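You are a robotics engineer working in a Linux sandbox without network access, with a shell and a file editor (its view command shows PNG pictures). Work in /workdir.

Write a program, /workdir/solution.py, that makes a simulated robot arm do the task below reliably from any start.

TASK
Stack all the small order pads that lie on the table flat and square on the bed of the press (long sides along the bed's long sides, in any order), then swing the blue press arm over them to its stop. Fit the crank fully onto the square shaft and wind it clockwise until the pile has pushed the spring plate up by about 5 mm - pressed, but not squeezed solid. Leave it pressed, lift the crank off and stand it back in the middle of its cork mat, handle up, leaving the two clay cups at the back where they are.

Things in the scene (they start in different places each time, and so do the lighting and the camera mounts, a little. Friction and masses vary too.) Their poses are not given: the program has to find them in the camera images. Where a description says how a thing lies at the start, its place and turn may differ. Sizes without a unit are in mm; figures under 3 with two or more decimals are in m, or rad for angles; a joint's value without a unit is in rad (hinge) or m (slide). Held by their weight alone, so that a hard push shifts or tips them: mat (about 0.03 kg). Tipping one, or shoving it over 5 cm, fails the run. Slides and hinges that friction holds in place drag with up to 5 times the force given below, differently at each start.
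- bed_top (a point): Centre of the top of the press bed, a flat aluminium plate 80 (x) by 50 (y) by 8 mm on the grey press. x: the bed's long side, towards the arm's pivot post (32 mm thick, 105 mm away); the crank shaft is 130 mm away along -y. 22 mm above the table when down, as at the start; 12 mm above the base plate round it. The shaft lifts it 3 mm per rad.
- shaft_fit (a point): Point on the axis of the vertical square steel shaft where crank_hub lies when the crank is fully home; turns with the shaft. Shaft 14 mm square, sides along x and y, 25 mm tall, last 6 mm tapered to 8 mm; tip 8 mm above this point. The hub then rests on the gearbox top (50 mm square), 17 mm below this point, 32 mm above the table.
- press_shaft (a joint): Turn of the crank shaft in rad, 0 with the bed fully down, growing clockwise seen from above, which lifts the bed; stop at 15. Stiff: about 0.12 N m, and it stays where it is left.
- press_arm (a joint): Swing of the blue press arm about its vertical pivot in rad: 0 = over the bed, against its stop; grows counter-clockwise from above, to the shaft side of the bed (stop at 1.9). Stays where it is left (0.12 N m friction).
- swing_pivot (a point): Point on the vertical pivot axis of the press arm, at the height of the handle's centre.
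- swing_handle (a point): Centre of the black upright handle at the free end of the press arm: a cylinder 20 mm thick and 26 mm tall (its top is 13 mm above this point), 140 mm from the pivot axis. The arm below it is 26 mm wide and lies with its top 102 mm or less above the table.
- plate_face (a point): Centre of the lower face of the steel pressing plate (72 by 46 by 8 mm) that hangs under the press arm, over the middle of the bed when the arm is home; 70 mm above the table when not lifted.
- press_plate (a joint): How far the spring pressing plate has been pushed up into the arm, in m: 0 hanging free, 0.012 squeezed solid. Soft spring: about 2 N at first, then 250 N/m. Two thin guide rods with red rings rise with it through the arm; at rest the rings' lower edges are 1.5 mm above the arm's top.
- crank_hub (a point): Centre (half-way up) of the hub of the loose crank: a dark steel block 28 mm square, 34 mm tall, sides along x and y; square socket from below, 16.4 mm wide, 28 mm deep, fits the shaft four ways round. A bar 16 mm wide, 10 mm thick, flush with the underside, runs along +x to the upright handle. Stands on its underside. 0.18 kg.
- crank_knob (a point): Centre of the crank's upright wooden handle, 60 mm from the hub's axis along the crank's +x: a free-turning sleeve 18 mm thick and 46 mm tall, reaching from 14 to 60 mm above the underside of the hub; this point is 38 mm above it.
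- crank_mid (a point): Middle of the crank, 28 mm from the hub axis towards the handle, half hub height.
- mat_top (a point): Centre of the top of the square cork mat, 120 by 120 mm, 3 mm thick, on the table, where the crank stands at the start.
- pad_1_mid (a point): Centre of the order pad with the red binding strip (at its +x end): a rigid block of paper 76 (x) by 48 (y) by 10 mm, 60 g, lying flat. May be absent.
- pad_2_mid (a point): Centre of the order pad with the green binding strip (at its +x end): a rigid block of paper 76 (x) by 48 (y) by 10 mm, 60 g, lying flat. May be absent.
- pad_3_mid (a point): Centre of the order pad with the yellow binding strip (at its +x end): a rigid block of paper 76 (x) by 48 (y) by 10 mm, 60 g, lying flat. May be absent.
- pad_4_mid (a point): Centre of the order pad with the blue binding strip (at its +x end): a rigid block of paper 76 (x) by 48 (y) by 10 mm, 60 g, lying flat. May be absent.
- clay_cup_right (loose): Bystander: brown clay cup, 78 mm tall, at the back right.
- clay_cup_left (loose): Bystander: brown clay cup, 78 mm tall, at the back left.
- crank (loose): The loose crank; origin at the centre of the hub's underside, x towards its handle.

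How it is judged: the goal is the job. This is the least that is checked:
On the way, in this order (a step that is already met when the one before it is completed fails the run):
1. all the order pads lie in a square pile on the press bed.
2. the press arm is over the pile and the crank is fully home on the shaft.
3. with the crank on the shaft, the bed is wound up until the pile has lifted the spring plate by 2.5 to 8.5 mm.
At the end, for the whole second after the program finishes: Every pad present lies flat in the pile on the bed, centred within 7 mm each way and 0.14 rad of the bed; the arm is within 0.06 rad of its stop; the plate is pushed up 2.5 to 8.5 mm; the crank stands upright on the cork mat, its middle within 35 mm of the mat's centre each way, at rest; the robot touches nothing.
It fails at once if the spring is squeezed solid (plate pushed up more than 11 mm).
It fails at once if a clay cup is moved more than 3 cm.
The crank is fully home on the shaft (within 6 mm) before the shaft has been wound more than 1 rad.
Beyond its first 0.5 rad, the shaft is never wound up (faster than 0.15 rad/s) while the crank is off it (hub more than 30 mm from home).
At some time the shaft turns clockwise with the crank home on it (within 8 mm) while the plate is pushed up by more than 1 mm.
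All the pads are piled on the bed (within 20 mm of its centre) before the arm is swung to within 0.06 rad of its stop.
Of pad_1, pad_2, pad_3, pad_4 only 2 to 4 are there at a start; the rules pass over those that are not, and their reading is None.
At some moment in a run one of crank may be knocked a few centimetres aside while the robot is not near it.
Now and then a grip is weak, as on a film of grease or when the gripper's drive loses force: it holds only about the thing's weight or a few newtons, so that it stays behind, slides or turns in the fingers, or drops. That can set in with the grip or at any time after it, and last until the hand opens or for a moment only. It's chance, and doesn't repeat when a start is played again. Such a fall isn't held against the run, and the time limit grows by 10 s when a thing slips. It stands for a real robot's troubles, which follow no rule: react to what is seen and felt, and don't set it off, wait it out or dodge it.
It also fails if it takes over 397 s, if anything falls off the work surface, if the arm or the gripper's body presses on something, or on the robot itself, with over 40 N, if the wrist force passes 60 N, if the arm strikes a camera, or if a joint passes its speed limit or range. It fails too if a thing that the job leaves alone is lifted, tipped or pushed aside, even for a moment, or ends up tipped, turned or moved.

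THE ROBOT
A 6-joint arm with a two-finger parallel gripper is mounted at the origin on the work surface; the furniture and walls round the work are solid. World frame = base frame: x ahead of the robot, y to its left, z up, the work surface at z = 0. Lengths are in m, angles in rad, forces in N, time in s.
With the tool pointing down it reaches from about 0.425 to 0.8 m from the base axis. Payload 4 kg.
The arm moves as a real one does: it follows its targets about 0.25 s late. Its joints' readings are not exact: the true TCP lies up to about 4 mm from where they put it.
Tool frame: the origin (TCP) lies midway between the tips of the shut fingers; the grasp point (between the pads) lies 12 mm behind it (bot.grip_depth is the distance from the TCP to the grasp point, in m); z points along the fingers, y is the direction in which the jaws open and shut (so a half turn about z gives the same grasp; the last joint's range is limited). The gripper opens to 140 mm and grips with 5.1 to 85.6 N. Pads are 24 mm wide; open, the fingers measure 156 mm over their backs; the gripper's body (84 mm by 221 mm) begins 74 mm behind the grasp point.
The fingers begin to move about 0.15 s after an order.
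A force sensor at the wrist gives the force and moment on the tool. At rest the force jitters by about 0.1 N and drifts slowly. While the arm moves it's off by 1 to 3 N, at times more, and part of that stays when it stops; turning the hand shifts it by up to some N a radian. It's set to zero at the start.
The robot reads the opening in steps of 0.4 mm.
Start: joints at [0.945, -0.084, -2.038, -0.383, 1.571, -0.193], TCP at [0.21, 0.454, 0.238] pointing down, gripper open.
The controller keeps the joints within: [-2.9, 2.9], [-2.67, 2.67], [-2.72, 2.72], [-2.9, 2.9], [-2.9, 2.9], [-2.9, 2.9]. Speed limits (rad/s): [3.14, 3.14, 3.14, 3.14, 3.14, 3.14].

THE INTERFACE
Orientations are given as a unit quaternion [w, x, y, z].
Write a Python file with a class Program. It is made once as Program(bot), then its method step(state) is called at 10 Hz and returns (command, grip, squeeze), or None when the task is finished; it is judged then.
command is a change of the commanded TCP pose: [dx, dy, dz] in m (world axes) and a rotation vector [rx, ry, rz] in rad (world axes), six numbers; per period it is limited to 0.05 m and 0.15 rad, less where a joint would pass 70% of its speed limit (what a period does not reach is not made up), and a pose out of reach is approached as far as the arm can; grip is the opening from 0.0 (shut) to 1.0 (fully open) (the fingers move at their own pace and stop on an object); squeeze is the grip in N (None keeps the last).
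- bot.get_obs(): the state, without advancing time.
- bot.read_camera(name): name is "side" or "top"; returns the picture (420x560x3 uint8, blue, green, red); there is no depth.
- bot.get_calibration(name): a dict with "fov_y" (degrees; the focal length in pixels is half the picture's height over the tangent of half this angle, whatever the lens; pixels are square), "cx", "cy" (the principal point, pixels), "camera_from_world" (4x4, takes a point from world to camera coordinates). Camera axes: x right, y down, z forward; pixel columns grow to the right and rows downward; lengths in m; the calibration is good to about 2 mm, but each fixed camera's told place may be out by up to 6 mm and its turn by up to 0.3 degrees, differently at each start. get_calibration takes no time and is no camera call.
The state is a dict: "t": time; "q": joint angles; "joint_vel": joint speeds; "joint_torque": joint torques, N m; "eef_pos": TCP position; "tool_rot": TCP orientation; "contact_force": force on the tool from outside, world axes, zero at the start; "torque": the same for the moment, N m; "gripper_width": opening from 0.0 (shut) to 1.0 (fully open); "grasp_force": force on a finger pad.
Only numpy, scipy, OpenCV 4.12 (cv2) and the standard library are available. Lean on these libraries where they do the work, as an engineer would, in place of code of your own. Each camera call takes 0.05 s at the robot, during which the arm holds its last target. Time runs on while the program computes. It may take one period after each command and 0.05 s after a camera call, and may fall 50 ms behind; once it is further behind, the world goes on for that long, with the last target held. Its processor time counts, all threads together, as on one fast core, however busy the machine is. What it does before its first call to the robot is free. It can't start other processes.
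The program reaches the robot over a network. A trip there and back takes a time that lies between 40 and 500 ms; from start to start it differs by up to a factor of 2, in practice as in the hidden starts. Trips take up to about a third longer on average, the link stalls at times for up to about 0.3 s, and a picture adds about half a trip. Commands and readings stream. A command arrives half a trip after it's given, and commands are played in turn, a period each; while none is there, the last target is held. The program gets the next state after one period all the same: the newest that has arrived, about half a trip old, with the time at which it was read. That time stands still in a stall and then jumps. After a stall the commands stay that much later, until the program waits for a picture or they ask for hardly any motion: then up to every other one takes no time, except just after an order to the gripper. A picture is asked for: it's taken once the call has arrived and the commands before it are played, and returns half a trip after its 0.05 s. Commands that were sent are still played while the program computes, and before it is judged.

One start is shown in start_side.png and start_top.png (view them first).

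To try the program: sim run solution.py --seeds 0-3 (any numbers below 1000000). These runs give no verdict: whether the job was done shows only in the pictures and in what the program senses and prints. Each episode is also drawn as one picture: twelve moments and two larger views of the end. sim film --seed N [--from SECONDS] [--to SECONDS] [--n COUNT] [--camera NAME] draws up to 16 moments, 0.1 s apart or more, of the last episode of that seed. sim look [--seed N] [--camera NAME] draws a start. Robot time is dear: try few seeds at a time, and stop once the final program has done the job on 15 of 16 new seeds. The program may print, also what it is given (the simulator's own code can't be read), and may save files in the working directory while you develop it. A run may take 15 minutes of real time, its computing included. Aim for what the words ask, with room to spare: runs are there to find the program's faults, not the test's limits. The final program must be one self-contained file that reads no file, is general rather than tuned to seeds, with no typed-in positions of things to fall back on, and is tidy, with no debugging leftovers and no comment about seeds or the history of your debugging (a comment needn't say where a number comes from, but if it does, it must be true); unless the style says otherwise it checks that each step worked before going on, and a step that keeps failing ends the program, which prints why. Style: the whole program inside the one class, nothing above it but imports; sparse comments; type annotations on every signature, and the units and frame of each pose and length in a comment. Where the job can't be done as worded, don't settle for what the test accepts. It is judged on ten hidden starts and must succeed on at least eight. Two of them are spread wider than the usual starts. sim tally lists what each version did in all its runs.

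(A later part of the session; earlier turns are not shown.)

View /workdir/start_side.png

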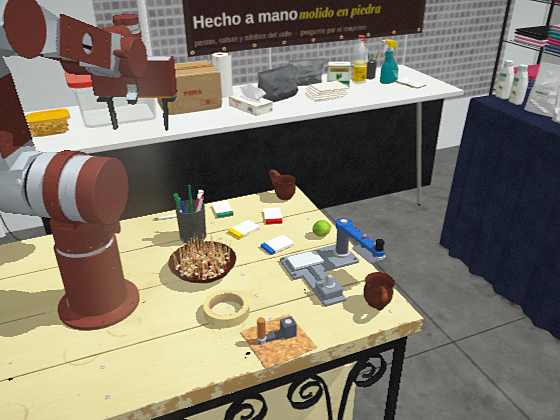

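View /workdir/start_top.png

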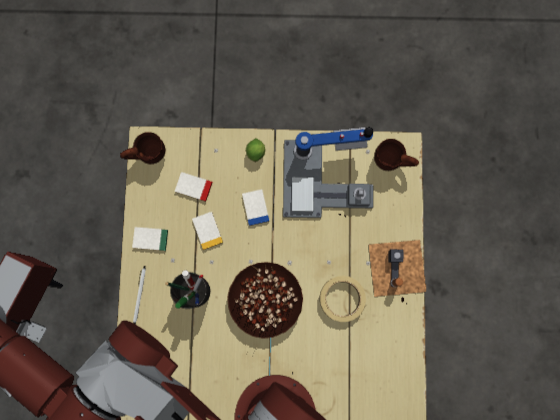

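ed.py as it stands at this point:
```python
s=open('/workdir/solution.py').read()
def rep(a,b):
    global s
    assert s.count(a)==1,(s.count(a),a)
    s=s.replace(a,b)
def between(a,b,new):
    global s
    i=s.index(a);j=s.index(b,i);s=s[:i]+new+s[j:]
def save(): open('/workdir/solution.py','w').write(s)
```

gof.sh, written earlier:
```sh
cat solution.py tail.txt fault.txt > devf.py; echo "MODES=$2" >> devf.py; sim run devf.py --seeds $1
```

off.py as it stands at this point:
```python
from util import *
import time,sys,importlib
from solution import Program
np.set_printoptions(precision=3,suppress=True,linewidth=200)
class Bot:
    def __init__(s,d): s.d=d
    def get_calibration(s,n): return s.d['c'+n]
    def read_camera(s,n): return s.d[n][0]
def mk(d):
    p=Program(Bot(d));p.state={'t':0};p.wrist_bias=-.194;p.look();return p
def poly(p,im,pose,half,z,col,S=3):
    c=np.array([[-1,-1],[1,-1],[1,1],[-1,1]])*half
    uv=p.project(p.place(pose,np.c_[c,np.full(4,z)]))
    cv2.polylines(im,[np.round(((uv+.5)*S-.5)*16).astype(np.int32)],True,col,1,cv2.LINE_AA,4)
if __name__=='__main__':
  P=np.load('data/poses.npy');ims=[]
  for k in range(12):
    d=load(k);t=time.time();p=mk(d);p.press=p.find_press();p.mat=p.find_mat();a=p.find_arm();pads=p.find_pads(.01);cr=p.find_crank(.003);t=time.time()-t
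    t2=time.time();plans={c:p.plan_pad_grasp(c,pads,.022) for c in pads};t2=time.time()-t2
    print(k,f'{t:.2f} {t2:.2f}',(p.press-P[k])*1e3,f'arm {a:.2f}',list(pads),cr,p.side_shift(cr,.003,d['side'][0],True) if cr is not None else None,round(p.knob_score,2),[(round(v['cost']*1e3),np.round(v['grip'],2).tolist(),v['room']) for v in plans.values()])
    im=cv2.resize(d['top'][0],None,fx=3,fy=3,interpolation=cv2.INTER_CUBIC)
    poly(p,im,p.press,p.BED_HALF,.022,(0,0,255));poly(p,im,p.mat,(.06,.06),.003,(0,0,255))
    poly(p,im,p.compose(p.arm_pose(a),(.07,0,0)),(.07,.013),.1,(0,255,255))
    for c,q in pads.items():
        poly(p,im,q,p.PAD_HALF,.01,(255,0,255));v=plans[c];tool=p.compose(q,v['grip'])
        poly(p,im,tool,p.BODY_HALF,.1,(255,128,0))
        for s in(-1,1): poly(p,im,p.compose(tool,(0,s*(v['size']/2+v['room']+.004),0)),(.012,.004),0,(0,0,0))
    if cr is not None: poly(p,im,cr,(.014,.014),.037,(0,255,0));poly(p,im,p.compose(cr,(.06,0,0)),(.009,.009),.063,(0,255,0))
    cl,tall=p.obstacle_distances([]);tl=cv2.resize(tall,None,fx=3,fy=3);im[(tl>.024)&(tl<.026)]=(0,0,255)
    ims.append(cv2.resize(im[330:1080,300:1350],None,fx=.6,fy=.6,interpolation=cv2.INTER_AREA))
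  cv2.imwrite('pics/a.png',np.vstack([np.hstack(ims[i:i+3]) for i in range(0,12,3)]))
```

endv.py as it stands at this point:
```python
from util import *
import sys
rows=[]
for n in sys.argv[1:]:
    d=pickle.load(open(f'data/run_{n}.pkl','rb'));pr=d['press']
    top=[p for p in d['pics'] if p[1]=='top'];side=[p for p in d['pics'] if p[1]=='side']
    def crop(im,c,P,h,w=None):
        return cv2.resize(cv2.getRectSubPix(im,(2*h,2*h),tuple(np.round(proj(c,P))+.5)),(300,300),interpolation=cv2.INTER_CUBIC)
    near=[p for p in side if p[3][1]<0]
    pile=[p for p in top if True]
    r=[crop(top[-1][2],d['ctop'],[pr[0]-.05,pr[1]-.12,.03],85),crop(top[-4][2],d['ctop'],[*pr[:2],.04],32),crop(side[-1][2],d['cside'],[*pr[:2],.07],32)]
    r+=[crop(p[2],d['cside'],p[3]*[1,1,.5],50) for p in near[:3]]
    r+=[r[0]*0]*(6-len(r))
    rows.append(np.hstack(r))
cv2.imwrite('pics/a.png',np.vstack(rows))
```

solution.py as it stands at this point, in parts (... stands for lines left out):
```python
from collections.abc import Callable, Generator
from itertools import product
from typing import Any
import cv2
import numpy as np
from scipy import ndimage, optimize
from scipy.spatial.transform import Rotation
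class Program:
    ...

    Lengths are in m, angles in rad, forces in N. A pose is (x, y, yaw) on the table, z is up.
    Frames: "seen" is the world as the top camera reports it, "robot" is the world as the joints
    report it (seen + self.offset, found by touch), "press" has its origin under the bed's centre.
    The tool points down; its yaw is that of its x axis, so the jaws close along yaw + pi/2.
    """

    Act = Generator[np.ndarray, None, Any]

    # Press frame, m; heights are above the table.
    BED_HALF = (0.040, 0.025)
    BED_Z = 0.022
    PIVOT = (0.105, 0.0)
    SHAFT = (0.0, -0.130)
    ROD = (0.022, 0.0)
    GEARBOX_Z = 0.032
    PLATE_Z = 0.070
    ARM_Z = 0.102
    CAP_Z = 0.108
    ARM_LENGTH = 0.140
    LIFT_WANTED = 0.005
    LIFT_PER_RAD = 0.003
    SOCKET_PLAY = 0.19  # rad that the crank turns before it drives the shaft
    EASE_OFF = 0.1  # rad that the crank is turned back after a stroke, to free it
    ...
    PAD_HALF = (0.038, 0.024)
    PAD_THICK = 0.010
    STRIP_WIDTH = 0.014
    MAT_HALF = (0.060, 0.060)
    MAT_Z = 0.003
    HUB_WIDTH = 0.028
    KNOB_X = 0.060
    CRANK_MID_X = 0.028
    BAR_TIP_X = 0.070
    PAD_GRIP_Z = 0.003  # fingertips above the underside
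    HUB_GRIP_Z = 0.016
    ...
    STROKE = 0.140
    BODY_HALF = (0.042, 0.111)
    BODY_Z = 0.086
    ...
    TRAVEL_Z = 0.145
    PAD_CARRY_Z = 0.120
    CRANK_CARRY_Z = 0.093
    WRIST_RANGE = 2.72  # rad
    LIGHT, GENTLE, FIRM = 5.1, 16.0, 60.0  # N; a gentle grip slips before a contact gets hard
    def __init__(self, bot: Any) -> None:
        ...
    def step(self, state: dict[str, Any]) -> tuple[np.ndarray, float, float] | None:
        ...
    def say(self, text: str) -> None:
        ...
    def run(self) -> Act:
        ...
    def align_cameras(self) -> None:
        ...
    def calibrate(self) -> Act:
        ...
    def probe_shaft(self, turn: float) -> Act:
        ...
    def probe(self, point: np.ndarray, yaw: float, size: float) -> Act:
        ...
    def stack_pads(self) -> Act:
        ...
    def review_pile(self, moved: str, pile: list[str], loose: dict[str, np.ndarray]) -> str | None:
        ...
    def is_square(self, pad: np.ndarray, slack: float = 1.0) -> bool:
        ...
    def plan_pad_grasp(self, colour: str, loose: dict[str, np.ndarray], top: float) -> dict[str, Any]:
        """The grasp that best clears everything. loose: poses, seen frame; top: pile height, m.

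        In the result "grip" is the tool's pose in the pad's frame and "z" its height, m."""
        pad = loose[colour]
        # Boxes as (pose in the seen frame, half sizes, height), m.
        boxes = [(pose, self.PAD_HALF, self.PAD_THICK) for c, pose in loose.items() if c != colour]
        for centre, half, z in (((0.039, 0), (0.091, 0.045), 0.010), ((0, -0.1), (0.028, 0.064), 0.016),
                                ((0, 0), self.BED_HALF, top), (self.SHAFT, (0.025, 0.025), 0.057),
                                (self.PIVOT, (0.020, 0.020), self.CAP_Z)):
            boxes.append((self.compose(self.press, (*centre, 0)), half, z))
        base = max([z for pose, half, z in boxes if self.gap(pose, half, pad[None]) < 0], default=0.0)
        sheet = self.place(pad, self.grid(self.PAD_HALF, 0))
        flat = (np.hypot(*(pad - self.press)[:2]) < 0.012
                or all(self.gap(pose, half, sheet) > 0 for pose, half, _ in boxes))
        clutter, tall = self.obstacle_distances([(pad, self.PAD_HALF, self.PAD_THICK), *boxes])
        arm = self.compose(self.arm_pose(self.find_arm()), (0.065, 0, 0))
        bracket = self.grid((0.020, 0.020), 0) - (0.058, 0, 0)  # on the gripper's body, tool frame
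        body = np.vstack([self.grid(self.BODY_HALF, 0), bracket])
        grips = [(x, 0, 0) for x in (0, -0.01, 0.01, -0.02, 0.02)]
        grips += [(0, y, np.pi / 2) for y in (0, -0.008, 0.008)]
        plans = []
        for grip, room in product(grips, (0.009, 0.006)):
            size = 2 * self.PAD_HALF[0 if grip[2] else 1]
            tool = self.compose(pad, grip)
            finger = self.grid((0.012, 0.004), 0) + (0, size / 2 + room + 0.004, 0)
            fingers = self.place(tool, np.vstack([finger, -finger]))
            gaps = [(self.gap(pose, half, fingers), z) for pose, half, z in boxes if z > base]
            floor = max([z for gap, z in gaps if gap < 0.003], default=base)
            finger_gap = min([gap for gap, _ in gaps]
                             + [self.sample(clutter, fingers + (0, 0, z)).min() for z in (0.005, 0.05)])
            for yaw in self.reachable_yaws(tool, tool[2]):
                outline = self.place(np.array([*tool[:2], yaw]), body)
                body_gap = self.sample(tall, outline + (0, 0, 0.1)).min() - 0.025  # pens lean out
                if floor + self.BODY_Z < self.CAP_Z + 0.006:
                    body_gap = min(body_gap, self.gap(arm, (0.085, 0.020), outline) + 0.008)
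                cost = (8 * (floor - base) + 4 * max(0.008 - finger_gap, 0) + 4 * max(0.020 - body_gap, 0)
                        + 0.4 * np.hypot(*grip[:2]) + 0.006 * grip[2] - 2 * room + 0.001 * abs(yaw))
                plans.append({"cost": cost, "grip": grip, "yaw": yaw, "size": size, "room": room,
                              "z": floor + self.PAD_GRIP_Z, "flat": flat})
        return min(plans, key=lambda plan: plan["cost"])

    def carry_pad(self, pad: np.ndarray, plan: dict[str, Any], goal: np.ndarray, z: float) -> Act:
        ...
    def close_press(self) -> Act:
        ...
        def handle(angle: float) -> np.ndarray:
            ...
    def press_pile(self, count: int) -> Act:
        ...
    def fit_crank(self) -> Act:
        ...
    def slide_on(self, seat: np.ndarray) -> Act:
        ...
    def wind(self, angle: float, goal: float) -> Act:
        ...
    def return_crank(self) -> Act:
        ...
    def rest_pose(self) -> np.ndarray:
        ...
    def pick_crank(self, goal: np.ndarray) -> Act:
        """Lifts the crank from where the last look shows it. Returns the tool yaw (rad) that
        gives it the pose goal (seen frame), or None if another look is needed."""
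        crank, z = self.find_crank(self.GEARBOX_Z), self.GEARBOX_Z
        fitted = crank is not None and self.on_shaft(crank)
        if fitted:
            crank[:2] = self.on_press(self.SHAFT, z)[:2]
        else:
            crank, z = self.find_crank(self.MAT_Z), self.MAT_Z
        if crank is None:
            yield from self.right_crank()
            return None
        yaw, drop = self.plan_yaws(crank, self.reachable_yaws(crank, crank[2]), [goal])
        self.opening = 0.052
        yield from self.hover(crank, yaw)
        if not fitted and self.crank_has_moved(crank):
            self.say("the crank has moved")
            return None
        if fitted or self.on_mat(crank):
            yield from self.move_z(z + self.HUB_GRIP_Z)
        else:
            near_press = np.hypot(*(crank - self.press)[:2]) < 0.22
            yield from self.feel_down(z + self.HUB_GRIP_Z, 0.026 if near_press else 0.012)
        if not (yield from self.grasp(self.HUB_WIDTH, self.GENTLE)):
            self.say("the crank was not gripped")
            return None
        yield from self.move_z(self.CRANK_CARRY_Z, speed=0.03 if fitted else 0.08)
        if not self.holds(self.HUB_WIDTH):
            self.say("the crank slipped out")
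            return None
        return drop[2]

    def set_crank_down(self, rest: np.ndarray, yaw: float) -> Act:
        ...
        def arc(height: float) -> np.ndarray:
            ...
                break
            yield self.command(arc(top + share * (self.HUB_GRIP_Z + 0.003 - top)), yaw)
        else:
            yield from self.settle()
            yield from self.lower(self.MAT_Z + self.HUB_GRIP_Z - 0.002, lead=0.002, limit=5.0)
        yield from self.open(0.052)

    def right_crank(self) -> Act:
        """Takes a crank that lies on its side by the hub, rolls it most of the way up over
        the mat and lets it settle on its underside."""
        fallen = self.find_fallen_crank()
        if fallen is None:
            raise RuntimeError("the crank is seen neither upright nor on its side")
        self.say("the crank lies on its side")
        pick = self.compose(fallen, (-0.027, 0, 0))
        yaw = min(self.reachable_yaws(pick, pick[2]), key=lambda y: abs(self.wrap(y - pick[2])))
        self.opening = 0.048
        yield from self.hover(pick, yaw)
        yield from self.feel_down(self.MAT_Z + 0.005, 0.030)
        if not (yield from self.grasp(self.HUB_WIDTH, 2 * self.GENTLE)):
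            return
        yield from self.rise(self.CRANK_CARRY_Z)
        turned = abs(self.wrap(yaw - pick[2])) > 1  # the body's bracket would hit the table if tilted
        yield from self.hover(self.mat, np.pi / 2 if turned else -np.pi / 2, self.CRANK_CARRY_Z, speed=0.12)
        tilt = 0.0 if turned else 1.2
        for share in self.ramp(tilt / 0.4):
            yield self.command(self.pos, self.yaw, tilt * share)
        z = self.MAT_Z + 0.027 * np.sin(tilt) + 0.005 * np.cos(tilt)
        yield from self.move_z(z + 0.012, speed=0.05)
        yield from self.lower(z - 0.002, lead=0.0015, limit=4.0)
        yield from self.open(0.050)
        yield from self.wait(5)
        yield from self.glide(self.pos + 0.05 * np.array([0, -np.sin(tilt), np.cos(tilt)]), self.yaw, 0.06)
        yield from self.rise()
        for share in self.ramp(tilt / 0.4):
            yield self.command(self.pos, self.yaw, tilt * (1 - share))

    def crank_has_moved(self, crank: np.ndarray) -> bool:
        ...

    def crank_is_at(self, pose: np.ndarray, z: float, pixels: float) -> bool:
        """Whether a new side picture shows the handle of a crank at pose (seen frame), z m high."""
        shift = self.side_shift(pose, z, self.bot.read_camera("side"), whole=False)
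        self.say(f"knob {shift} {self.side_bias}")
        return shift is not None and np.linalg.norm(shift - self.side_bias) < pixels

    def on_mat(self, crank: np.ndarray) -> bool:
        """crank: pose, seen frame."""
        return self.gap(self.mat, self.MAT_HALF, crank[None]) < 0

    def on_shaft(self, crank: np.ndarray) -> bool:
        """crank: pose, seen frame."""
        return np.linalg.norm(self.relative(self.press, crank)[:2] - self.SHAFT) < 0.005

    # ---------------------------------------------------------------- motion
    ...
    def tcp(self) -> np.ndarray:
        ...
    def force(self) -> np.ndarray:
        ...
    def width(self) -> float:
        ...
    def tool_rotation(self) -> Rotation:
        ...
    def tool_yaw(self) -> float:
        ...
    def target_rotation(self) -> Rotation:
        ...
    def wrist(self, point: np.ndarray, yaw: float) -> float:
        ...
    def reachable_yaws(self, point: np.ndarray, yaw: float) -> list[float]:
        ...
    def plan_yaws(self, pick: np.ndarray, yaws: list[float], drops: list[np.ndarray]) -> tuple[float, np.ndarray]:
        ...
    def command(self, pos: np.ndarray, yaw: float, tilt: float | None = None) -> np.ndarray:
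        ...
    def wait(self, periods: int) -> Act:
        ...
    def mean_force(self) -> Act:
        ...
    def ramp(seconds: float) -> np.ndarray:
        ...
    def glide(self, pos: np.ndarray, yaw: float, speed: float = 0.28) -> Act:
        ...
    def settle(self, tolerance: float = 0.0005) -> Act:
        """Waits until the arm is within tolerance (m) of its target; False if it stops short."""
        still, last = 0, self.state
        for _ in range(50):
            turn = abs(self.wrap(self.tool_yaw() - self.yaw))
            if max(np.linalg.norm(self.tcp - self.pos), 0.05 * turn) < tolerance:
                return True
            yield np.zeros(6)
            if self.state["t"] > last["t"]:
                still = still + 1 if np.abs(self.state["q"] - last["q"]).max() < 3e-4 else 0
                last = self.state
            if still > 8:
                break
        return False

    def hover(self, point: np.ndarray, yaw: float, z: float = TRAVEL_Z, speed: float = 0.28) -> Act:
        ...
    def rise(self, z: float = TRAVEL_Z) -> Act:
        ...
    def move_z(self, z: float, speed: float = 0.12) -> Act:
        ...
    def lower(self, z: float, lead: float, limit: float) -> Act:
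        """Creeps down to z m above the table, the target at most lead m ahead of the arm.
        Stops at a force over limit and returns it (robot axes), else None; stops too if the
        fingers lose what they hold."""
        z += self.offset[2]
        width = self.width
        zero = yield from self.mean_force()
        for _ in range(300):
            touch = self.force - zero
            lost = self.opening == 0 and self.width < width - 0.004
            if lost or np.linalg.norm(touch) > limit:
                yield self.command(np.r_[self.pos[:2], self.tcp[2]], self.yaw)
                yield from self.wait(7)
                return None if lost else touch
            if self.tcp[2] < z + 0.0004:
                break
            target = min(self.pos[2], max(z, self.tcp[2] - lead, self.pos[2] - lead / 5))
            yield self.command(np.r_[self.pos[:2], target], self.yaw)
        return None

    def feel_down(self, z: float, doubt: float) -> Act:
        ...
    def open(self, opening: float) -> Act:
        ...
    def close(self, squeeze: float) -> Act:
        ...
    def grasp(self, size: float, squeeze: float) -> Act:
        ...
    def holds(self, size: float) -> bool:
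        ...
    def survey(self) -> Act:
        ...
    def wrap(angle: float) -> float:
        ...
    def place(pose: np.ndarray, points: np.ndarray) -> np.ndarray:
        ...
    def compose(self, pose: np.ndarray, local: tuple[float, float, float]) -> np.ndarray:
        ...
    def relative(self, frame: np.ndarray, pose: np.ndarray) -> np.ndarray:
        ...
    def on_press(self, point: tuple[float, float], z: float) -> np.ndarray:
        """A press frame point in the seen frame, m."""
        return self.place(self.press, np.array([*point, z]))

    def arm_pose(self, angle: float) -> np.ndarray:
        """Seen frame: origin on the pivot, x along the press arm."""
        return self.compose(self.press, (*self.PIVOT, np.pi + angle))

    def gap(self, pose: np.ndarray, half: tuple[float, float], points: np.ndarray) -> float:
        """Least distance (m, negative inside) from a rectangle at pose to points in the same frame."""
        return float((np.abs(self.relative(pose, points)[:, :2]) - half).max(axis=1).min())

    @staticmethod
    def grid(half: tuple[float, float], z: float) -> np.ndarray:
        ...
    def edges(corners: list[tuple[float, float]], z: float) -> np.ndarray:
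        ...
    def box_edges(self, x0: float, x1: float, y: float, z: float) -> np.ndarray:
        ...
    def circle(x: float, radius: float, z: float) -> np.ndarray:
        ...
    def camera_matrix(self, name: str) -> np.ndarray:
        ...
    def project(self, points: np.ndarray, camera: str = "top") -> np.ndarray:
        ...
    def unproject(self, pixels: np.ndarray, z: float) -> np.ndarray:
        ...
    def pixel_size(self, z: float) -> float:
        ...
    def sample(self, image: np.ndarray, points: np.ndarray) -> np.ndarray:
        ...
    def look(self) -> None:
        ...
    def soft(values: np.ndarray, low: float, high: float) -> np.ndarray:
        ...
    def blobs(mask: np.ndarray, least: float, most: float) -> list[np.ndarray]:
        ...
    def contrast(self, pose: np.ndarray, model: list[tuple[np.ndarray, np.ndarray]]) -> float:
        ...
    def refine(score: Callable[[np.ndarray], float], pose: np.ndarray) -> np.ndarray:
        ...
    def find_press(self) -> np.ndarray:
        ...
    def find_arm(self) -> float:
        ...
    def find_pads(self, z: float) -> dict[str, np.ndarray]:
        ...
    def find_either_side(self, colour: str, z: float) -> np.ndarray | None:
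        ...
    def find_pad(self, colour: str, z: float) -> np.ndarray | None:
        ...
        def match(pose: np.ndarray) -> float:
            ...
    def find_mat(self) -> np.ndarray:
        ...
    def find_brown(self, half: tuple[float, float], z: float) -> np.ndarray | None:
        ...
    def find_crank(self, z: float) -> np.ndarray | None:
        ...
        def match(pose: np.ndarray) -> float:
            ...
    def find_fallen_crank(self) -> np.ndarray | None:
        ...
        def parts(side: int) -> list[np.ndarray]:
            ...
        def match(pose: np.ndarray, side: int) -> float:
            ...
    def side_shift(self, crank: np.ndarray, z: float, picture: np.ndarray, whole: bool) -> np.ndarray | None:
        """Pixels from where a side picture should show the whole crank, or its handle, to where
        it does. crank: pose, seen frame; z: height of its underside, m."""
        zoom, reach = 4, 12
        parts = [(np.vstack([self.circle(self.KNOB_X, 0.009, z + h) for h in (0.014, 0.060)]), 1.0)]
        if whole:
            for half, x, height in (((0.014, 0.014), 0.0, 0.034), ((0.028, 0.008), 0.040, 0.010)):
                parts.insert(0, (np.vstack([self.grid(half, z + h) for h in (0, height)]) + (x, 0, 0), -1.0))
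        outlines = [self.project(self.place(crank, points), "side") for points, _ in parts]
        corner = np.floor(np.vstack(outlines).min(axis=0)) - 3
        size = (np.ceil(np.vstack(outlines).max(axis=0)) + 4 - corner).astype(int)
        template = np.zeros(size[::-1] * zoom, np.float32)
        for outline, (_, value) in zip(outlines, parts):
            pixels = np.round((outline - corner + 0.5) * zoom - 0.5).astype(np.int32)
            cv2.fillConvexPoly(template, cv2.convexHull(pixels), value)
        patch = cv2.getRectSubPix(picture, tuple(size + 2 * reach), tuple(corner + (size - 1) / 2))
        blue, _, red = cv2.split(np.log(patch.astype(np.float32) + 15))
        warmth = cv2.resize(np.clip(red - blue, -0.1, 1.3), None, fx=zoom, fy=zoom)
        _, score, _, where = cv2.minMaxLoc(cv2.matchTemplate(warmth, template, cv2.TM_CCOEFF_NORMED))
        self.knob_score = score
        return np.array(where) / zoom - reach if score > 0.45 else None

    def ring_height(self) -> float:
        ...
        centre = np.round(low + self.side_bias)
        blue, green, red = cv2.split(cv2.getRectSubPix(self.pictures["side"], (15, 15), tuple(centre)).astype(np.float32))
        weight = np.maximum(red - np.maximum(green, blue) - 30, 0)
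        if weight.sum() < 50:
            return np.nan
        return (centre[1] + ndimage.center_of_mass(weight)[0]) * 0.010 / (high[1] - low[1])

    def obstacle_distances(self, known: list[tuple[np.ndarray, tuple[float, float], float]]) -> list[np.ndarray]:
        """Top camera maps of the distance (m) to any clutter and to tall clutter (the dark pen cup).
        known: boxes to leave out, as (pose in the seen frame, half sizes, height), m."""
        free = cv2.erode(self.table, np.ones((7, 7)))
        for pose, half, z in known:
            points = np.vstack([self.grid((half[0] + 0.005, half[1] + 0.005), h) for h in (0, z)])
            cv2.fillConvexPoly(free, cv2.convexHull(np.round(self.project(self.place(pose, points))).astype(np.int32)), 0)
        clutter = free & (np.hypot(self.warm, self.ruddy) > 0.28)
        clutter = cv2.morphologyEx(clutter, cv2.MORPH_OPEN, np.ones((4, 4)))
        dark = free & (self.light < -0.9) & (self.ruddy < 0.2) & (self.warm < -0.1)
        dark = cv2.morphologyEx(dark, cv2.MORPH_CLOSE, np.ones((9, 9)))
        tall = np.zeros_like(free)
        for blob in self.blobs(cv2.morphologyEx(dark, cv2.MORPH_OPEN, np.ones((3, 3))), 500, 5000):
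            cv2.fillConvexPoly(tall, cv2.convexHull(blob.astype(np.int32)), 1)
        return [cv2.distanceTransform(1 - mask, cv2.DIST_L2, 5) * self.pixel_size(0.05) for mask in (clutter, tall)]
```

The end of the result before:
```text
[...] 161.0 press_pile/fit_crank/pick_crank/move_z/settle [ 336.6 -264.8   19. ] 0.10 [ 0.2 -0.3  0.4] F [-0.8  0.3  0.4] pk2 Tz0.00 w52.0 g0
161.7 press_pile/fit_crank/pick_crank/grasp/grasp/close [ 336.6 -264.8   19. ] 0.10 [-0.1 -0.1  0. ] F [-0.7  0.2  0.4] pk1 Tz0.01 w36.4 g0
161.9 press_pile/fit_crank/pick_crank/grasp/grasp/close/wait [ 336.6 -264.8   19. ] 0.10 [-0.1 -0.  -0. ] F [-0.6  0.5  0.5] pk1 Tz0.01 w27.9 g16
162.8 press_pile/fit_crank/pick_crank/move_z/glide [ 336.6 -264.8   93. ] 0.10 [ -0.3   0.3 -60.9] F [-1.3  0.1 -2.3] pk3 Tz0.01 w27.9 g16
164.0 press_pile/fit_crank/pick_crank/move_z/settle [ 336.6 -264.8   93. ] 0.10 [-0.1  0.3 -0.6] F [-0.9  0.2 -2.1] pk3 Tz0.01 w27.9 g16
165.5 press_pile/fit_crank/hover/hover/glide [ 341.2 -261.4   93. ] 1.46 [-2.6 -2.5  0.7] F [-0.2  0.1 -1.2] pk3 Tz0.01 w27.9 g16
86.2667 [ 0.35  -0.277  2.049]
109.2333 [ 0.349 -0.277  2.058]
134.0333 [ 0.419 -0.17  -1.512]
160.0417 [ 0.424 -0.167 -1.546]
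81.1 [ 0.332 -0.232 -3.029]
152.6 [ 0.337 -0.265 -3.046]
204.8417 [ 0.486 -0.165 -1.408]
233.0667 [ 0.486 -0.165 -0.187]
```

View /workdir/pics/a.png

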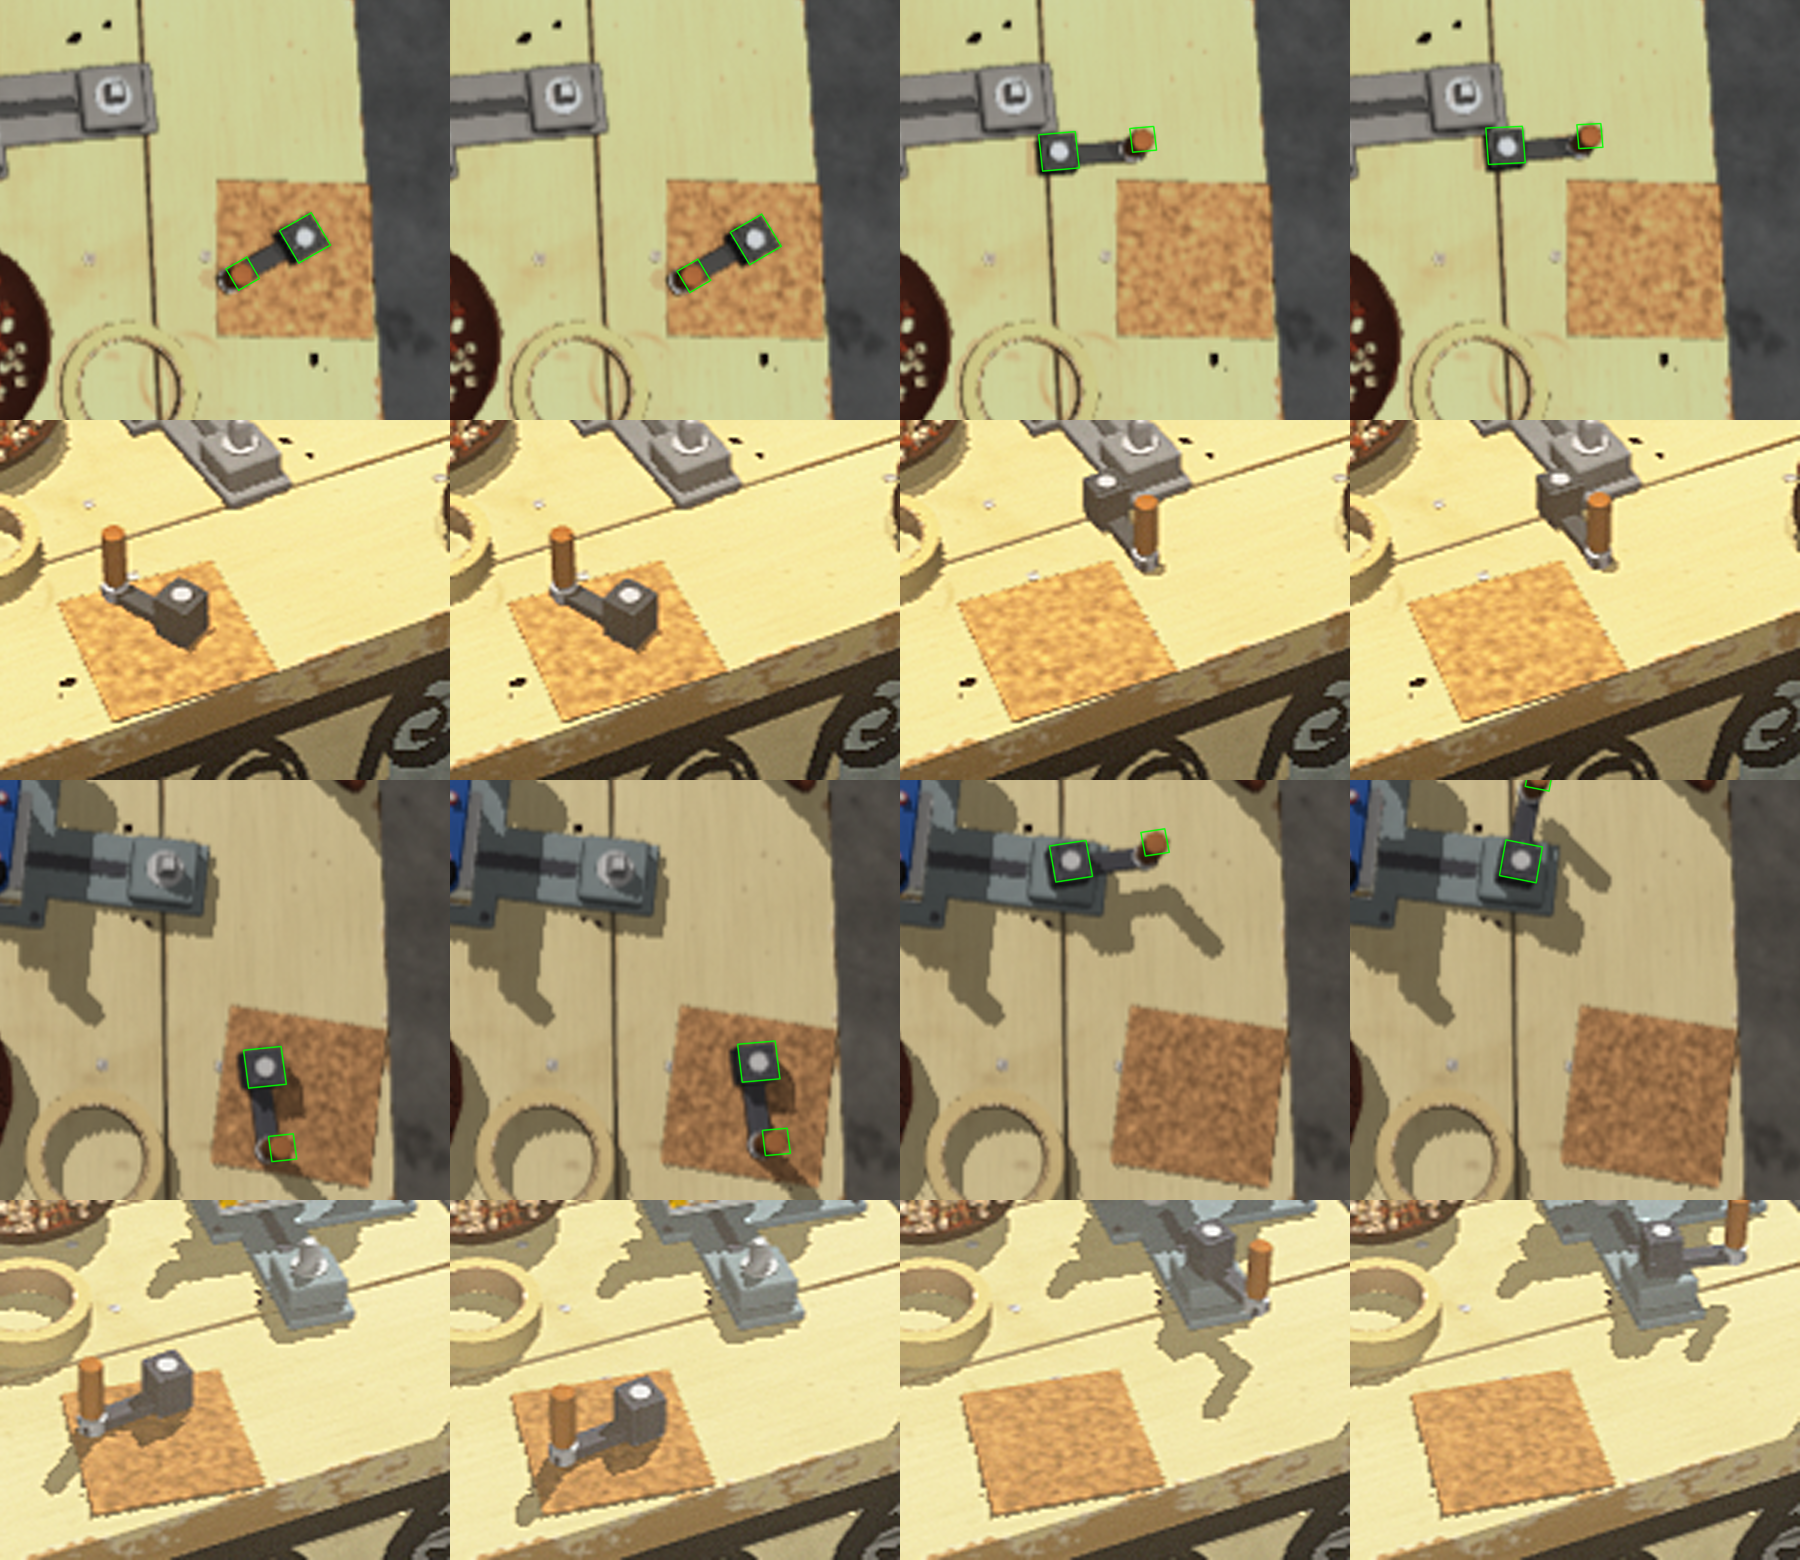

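```bash
cd /workdir; python3 - <<'E'
from ed import *
between('''        for centre, half, z in (((0.039''','''        base = max([z''','''        boxes += self.press_boxes(top)
''')
rep('''        # Boxes as (pose in the seen frame, half sizes, height), m.
''','')
rep('''            finger = self.grid((0.012, 0.004), 0) + (0, size / 2 + room + 0.004, 0)
            fingers = self.place(tool, np.vstack([finger, -finger]))
''','''            fingers = self.fingertips(tool, size + 2 * room)
''')
rep('''    def gap(self''','''    def press_boxes(self, top: float) -> list[Box]:
        """Base, leg, bed with a pile top m high, gearbox with shaft, and post."""
        parts = (((0.039, 0), (0.091, 0.045), 0.010), ((0, -0.1), (0.028, 0.064), 0.016),
                 ((0, 0), self.BED_HALF, top), (self.SHAFT, (0.025, 0.025), 0.057),
                 (self.PIVOT, (0.020, 0.020), self.CAP_Z))  # centre, half sizes, height; press frame, m
        return [(self.compose(self.press, (*centre, 0)), half, z) for centre, half, z in parts]

    def fingertips(self, tool: np.ndarray, opening: float) -> np.ndarray:
        """Points (m) under the fingers, opening m apart, in the frame the pose tool is given in."""
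        finger = self.grid((0.012, 0.004), 0) + (0, opening / 2 + 0.004, 0)
        return self.place(tool, np.vstack([finger, -finger]))

    def gap(self''')
rep('''    Act = Generator[np.ndarray, None, Any]
''','''    Act = Generator[np.ndarray, None, Any]  # yields one command a period
    Box = tuple[np.ndarray, tuple[float, float], float]  # pose (seen frame), half sizes, height; m
''')
rep("known: list[tuple[np.ndarray, tuple[float, float], float]]","known: list[Box]")
rep('''(the dark pen cup).
        known: boxes to leave out, as (pose in the seen frame, half sizes, height), m."""''','''(the dark pen cup),
        leaving out the known boxes."""''')
rep('''        yaw, drop = self.plan_yaws(crank, self.reachable_yaws(crank, crank[2]), [goal])
''','''        if not fitted and self.press_gap(crank, 0.052) < 0.003:
            yield from self.free_crank(crank)
            return None
        yaw, drop = self.plan_yaws(crank, self.reachable_yaws(crank, crank[2]), [goal])
''')
rep("        if fitted or self.on_mat(crank):\n","        if fitted or self.gap(self.mat, self.MAT_HALF, self.fingertips(crank, 0.052), worst=True) < 0.005:\n") if False else None
rep("        if fitted or self.on_mat(crank):\n","        if fitted or self.on_mat(crank, margin=0.020):\n")
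rep('''            near_press = np.hypot(*(crank - self.press)[:2]) < 0.22
            yield from self.feel_down(z + self.HUB_GRIP_Z, 0.026 if near_press else 0.012)
''','''            yield from self.feel_down(z + self.HUB_GRIP_Z, 0.014)
''')
rep('''    def on_mat(self, crank: np.ndarray) -> bool:
        """crank: pose, seen frame."""
        return self.gap(self.mat, self.MAT_HALF, crank[None]) < 0
''','''    def press_gap(self, tool: np.ndarray, opening: float) -> float:
        """Distance (m) from the press to fingers opening m apart at pose tool (seen frame)."""
        fingers = self.fingertips(tool, opening)
        return min(self.gap(pose, half, fingers) for pose, half, _ in self.press_boxes(self.PLATE_Z))

    def on_mat(self, crank: np.ndarray, margin: float = 0.0) -> bool:
        """Whether the hub of a crank at this pose (seen frame) is margin m inside the mat."""
        return self.gap(self.mat, self.MAT_HALF, crank[None]) < -margin
''')
rep('''    def right_crank(''','''    def free_crank(self, crank: np.ndarray) -> Act:
        """Brings a crank (pose, seen frame) that stands against the press back to the mat."""
        self.say("the crank stands against the press")
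        # Tool pose in the crank's frame, thickness and fingertip height, m: hub lengthwise, or bar.
        grips = (((0, 0, np.pi / 2), self.HUB_WIDTH, self.HUB_GRIP_Z), ((0.032, 0, 0), 0.016, 0.002))
        grip, size, z = max(grips, key=lambda g: min(self.press_gap(self.compose(crank, g[0]), g[1] + 0.016), 0.005))
        pick, z = self.compose(crank, grip), z + self.MAT_Z
        rest = self.compose(self.rest_pose(), grip)
        yaw, drop = self.plan_yaws(pick, self.reachable_yaws(pick, pick[2]), [rest, rest + (0, 0, np.pi / 4)])
        self.opening = size + 0.016
        yield from self.hover(pick, yaw)
        yield from self.feel_down(z, 0.038 - z)
        if (yield from self.grasp(size, self.GENTLE)):
            yield from self.move_z(self.CRANK_CARRY_Z, speed=0.06)
            yield from self.hover(drop, drop[2], self.CRANK_CARRY_Z, speed=0.12)
        if self.holds(size):
            yield from self.move_z(z + 0.020, speed=0.06)
            yield from self.lower(z - 0.001, lead=0.003, limit=6.0)
        yield from self.open(size + 0.016)

    def right_crank(''')
rep("for _ in range(300):","for _ in range(15 + int(14 * (self.tcp[2] - z) / lead)):")
rep("if still > 8:","if still > 10:")
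rep('''        self.say(f"knob {shift} {self.side_bias}")
''','')
rep("        self.knob_score = score\n","")
save()
E
sed -i 's/,round(p.knob_score,2)//' off.py; sed -i 's/MODES\[s._name\]/MODES.get(s._name,{})/' fault.txt
time sh gof.sh 8,20,21,22 "{'0133':dict(crank={2:(-.05,-.18,0.)})}"
```

```bash
cd /workdir; mkdir -p looks; for s in $(seq 200 235); do f=$(sim look --seed $s --camera top | sed 's/picture: //'); cp $f looks/$s.png; done; python3 - <<'E'
from off import *
d=load(0);ims=[]
for s in range(200,236):
    im=cv2.imread(f'looks/{s}.png');p=mk(dict(d,top=[im],side=[im]))
    p.press=p.find_press();p.mat=p.find_mat();a=p.find_arm();pads=p.find_pads(.01);cr=p.find_crank(.003)
    plans={c:p.plan_pad_grasp(c,pads,.022) for c in pads}
    print(s,p.press,f'{a:.2f}',cr,[(round(v['cost']*1e3),np.round(v['grip'],2).tolist()) for v in plans.values() if v['cost']>-.005])
    im=cv2.resize(im,None,fx=3,fy=3,interpolation=cv2.INTER_CUBIC)
    poly(p,im,p.press,p.BED_HALF,.022,(0,0,255));poly(p,im,p.mat,(.06,.06),.003,(0,0,255))
    for c,q in pads.items():
        poly(p,im,q,p.PAD_HALF,.01,(255,0,255));v=plans[c];poly(p,im,p.compose(q,v['grip']),p.BODY_HALF,.1,(255,0,0))
    if cr is not None: poly(p,im,p.compose(cr,(.03,0,0)),(.045,.016),.037,(0,255,0))
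    ims.append(cv2.resize(im[330:1080,300:1350],None,fx=.32,fy=.32,interpolation=cv2.INTER_AREA))
cv2.imwrite('pics/a.png',np.vstack([np.hstack(ims[i:i+6]) for i in range(0,36,6)]))
E
```

View /workdir/pics/a.png

```text
seed 8: ran (276.82 s, 1.32 s of it while the program computed)
  peaks (forces smoothed over 0.04 s; joint_speed as a share of its limit): {'wrist_N': 20.77, 'joint_speed': 0.58}
  printed:
    log 0133
    [ 31.5 s] camera to robot offset [-1.4  2.  -2.1] mm
    [ 49.5 s] yellow pad is (-2.1, 0.7) mm, -0.00 rad off the bed
    [ 70.3 s] red pad is (0.8, 1.4) mm, 0.03 rad off the bed
    [ 70.3 s] press arm at 1.502 rad
    [ 86.2 s] press arm at 0.002 rad
    DROPPED
    [115.4 s] the crank has slipped in the fingers
    [115.4 s] the crank slipped out
    [119.1 s] the crank lies on its side
    [203.0 s] crank is home on the shaft
    [244.7 s] plate lifted 4.8 mm by the turns, 5.1 mm by its ring
    [273.9 s] crank is [-2.  2.] mm off the mat's centre
    [273.9 s] done
seed 20: ran (108.56 s, 0.35 s of it while the program computed)
  peaks (forces smoothed over 0.04 s; joint_speed as a share of its limit): {'wrist_N': 18.81, 'joint_speed': 0.37}
  printed:
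    log 0040
    [ 28.1 s] camera to robot offset [-0.   6.8 -2.2] mm
    [ 45.1 s] blue pad is (0.6, 0.2) mm, 0.01 rad off the bed
    [ 63.0 s] red pad is (1.5, 0.2) mm, -0.01 rad off the bed
    [ 81.1 s] green pad is (-2.1, 0.3) mm, -0.02 rad off the bed
    [ 81.1 s] press arm at 1.474 rad
    [ 96.8 s] press arm at -0.004 rad
    [106.9 s] giving up: the crank is seen neither upright nor on its side
seed 21: ran (229.09 s, 0.94 s of it while the program computed)
  peaks (forces smoothed over 0.04 s; joint_speed as a share of its limit): {'wrist_N': 34.3, 'joint_speed': 0.44}
  printed:
    log 6836
    [ 33.9 s] camera to robot offset [-7.7 -5.6 -2.2] mm
    [ 41.3 s] the pad was not gripped
    [ 44.2 s] red pad is (-55.6, 197.6) mm, -0.15 rad off the bed
    [ 64.0 s] red pad is (0.4, 0.8) mm, 0.01 rad off the bed
    [ 85.1 s] yellow pad is (3.7, 0.7) mm, 0.00 rad off the bed
    [ 85.1 s] press arm at 1.676 rad
    [103.0 s] press arm at 0.002 rad
    [152.7 s] crank is home on the shaft
    [195.4 s] plate lifted 4.4 mm by the turns, 4.2 mm by its ring
    [225.9 s] crank is [-2.  2.] mm off the mat's centre
    [225.9 s] done
seed 22: ran (207.77 s, 0.83 s of it while the program computed)
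  peaks (forces smoothed over 0.04 s; joint_speed as a share of its limit): {'wrist_N': 19.34, 'joint_speed': 0.44}
  printed:
    log 5265
    [ 30.3 s] camera to robot offset [-0.3  2.5 -2.2] mm
    [ 49.0 s] blue pad is (-2.0, 0.5) mm, 0.02 rad off the bed
    [ 68.0 s] yellow pad is (-2.2, 0.4) mm, -0.00 rad off the bed
    [ 87.4 s] red pad is (0.7, 0.2) mm, -0.00 rad off the bed
    [106.6 s] green pad is (-2.5, 0.3) mm, -0.01 rad off the bed
    [106.6 s] press arm at 1.400 rad
    [122.9 s] press arm at 0.004 rad
    [158.2 s] crank is home on the shaft
    [175.6 s] plate lifted 5.0 mm by the turns, 5.8 mm by its ring
    [205.0 s] crank is [-1.  1.] mm off the mat's centre
    [205.0 s] done
seed 8 drawn, picture: /workdir/pics/film_35_8.png
seed 20 drawn, picture: /workdir/pics/film_35_20.png
seed 21 drawn, picture: /workdir/pics/film_35_21.png
seed 22 drawn, picture: /workdir/pics/film_35_22.png
4 run

real	8m16.500s
user	0m0.100s
sys	0m0.028s
```

```text
200 [ 0.473 -0.028 -0.1  ] 1.73 [ 0.339 -0.246  2.792] [(9, [0.0, 0.01, 1.57])]
201 [ 0.497 -0.052  0.095] 1.43 [ 0.401 -0.224 -2.981] []
202 [0.436 0.016 0.045] 1.41 [ 0.356 -0.222 -2.708] [(34, [0.0, -0.01, 1.57])]
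203 [ 0.472 -0.047 -0.062] 1.60 [ 0.366 -0.271  1.82 ] []
204 [ 0.468  0.001 -0.059] 1.59 [ 0.361 -0.252  2.59 ] []
205 [ 0.454 -0.025 -0.058] 1.69 [ 0.381 -0.27   3.133] []
206 [ 0.452  0.003 -0.037] 1.47 [ 0.368 -0.265  2.933] [(1, [0.0, -0.01, 1.57])]
207 [ 0.493 -0.069  0.036] 1.71 [ 0.345 -0.265  0.25 ] []
208 [ 0.509 -0.023 -0.002] 1.69 [ 0.395 -0.223 -2.324] []
209 [ 0.414 -0.003 -0.168] 1.58 [ 0.314 -0.261 -2.631] []
210 [ 0.505 -0.051  0.045] 1.43 [ 0.422 -0.215 -2.677] []
211 [ 0.443 -0.023  0.032] 1.77 [ 0.352 -0.231  2.786] []
212 [ 0.495 -0.07   0.065] 1.53 [ 0.388 -0.306  1.634] []
213 [ 0.507 -0.042 -0.019] 1.57 [ 0.366 -0.283 -2.966] []
214 [ 0.439 -0.063  0.121] 1.71 [ 0.358 -0.268  2.677] []
215 [ 0.501 -0.062  0.075] 1.70 [ 0.389 -0.25   2.842] []
216 [ 0.539 -0.063  0.008] 1.36 [ 0.403 -0.185 -1.184] []
217 [ 0.515 -0.016  0.045] 1.75 [ 0.386 -0.239 -2.809] []
218 [ 0.473 -0.016  0.048] 1.66 [ 0.374 -0.264  3.027] []
219 [ 0.488 -0.074  0.119] 1.72 [ 0.37  -0.257  1.377] []
220 [ 0.504 -0.057  0.12 ] 1.57 [ 0.399 -0.255  0.873] []
221 [ 0.483 -0.043  0.068] 1.67 [ 0.387 -0.206 -2.767] []
222 [ 0.507 -0.068  0.1  ] 1.58 [ 0.323 -0.269  0.908] []
223 [ 0.506 -0.037 -0.03 ] 1.41 [ 0.363 -0.256 -2.588] [(-3, [0.0, 0.01, 1.57])]
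224 [ 0.498 -0.049 -0.081] 1.66 [ 0.352 -0.254 -2.258] []
225 [ 0.462 -0.039 -0.062] 1.72 [ 0.362 -0.218 -2.649] [(28, [0.0, 0.01, 1.57])]
226 [ 0.518 -0.062  0.073] 1.64 [ 0.362 -0.253 -1.924] []
227 [ 0.476 -0.07  -0.009] 1.36 [ 0.345 -0.214 -1.105] []
228 [ 0.507 -0.036 -0.066] 1.70 [ 0.369 -0.291  1.845] []
229 [ 0.522 -0.039 -0.023] 1.58 [ 0.404 -0.235  2.577] []
230 [ 0.492 -0.044  0.134] 1.36 [ 0.403 -0.177  2.837] []
231 [ 0.488 -0.038 -0.01 ] 1.68 [ 0.341 -0.268  1.282] []
232 [ 0.518 -0.043 -0.068] 1.49 [ 0.356 -0.268 -2.867] []
233 [ 0.485 -0.059  0.013] 1.69 [ 0.365 -0.278 -2.651] [(-1, [0.02, 0.0, 0.0])]
234 [ 0.474 -0.05  -0.018] 1.64 [ 0.37  -0.273  1.795] [(112, [-0.02, 0.0, 0.0])]
235 [ 0.484 -0.045 -0.119] 1.76 [ 0.348 -0.265  1.687] []
```

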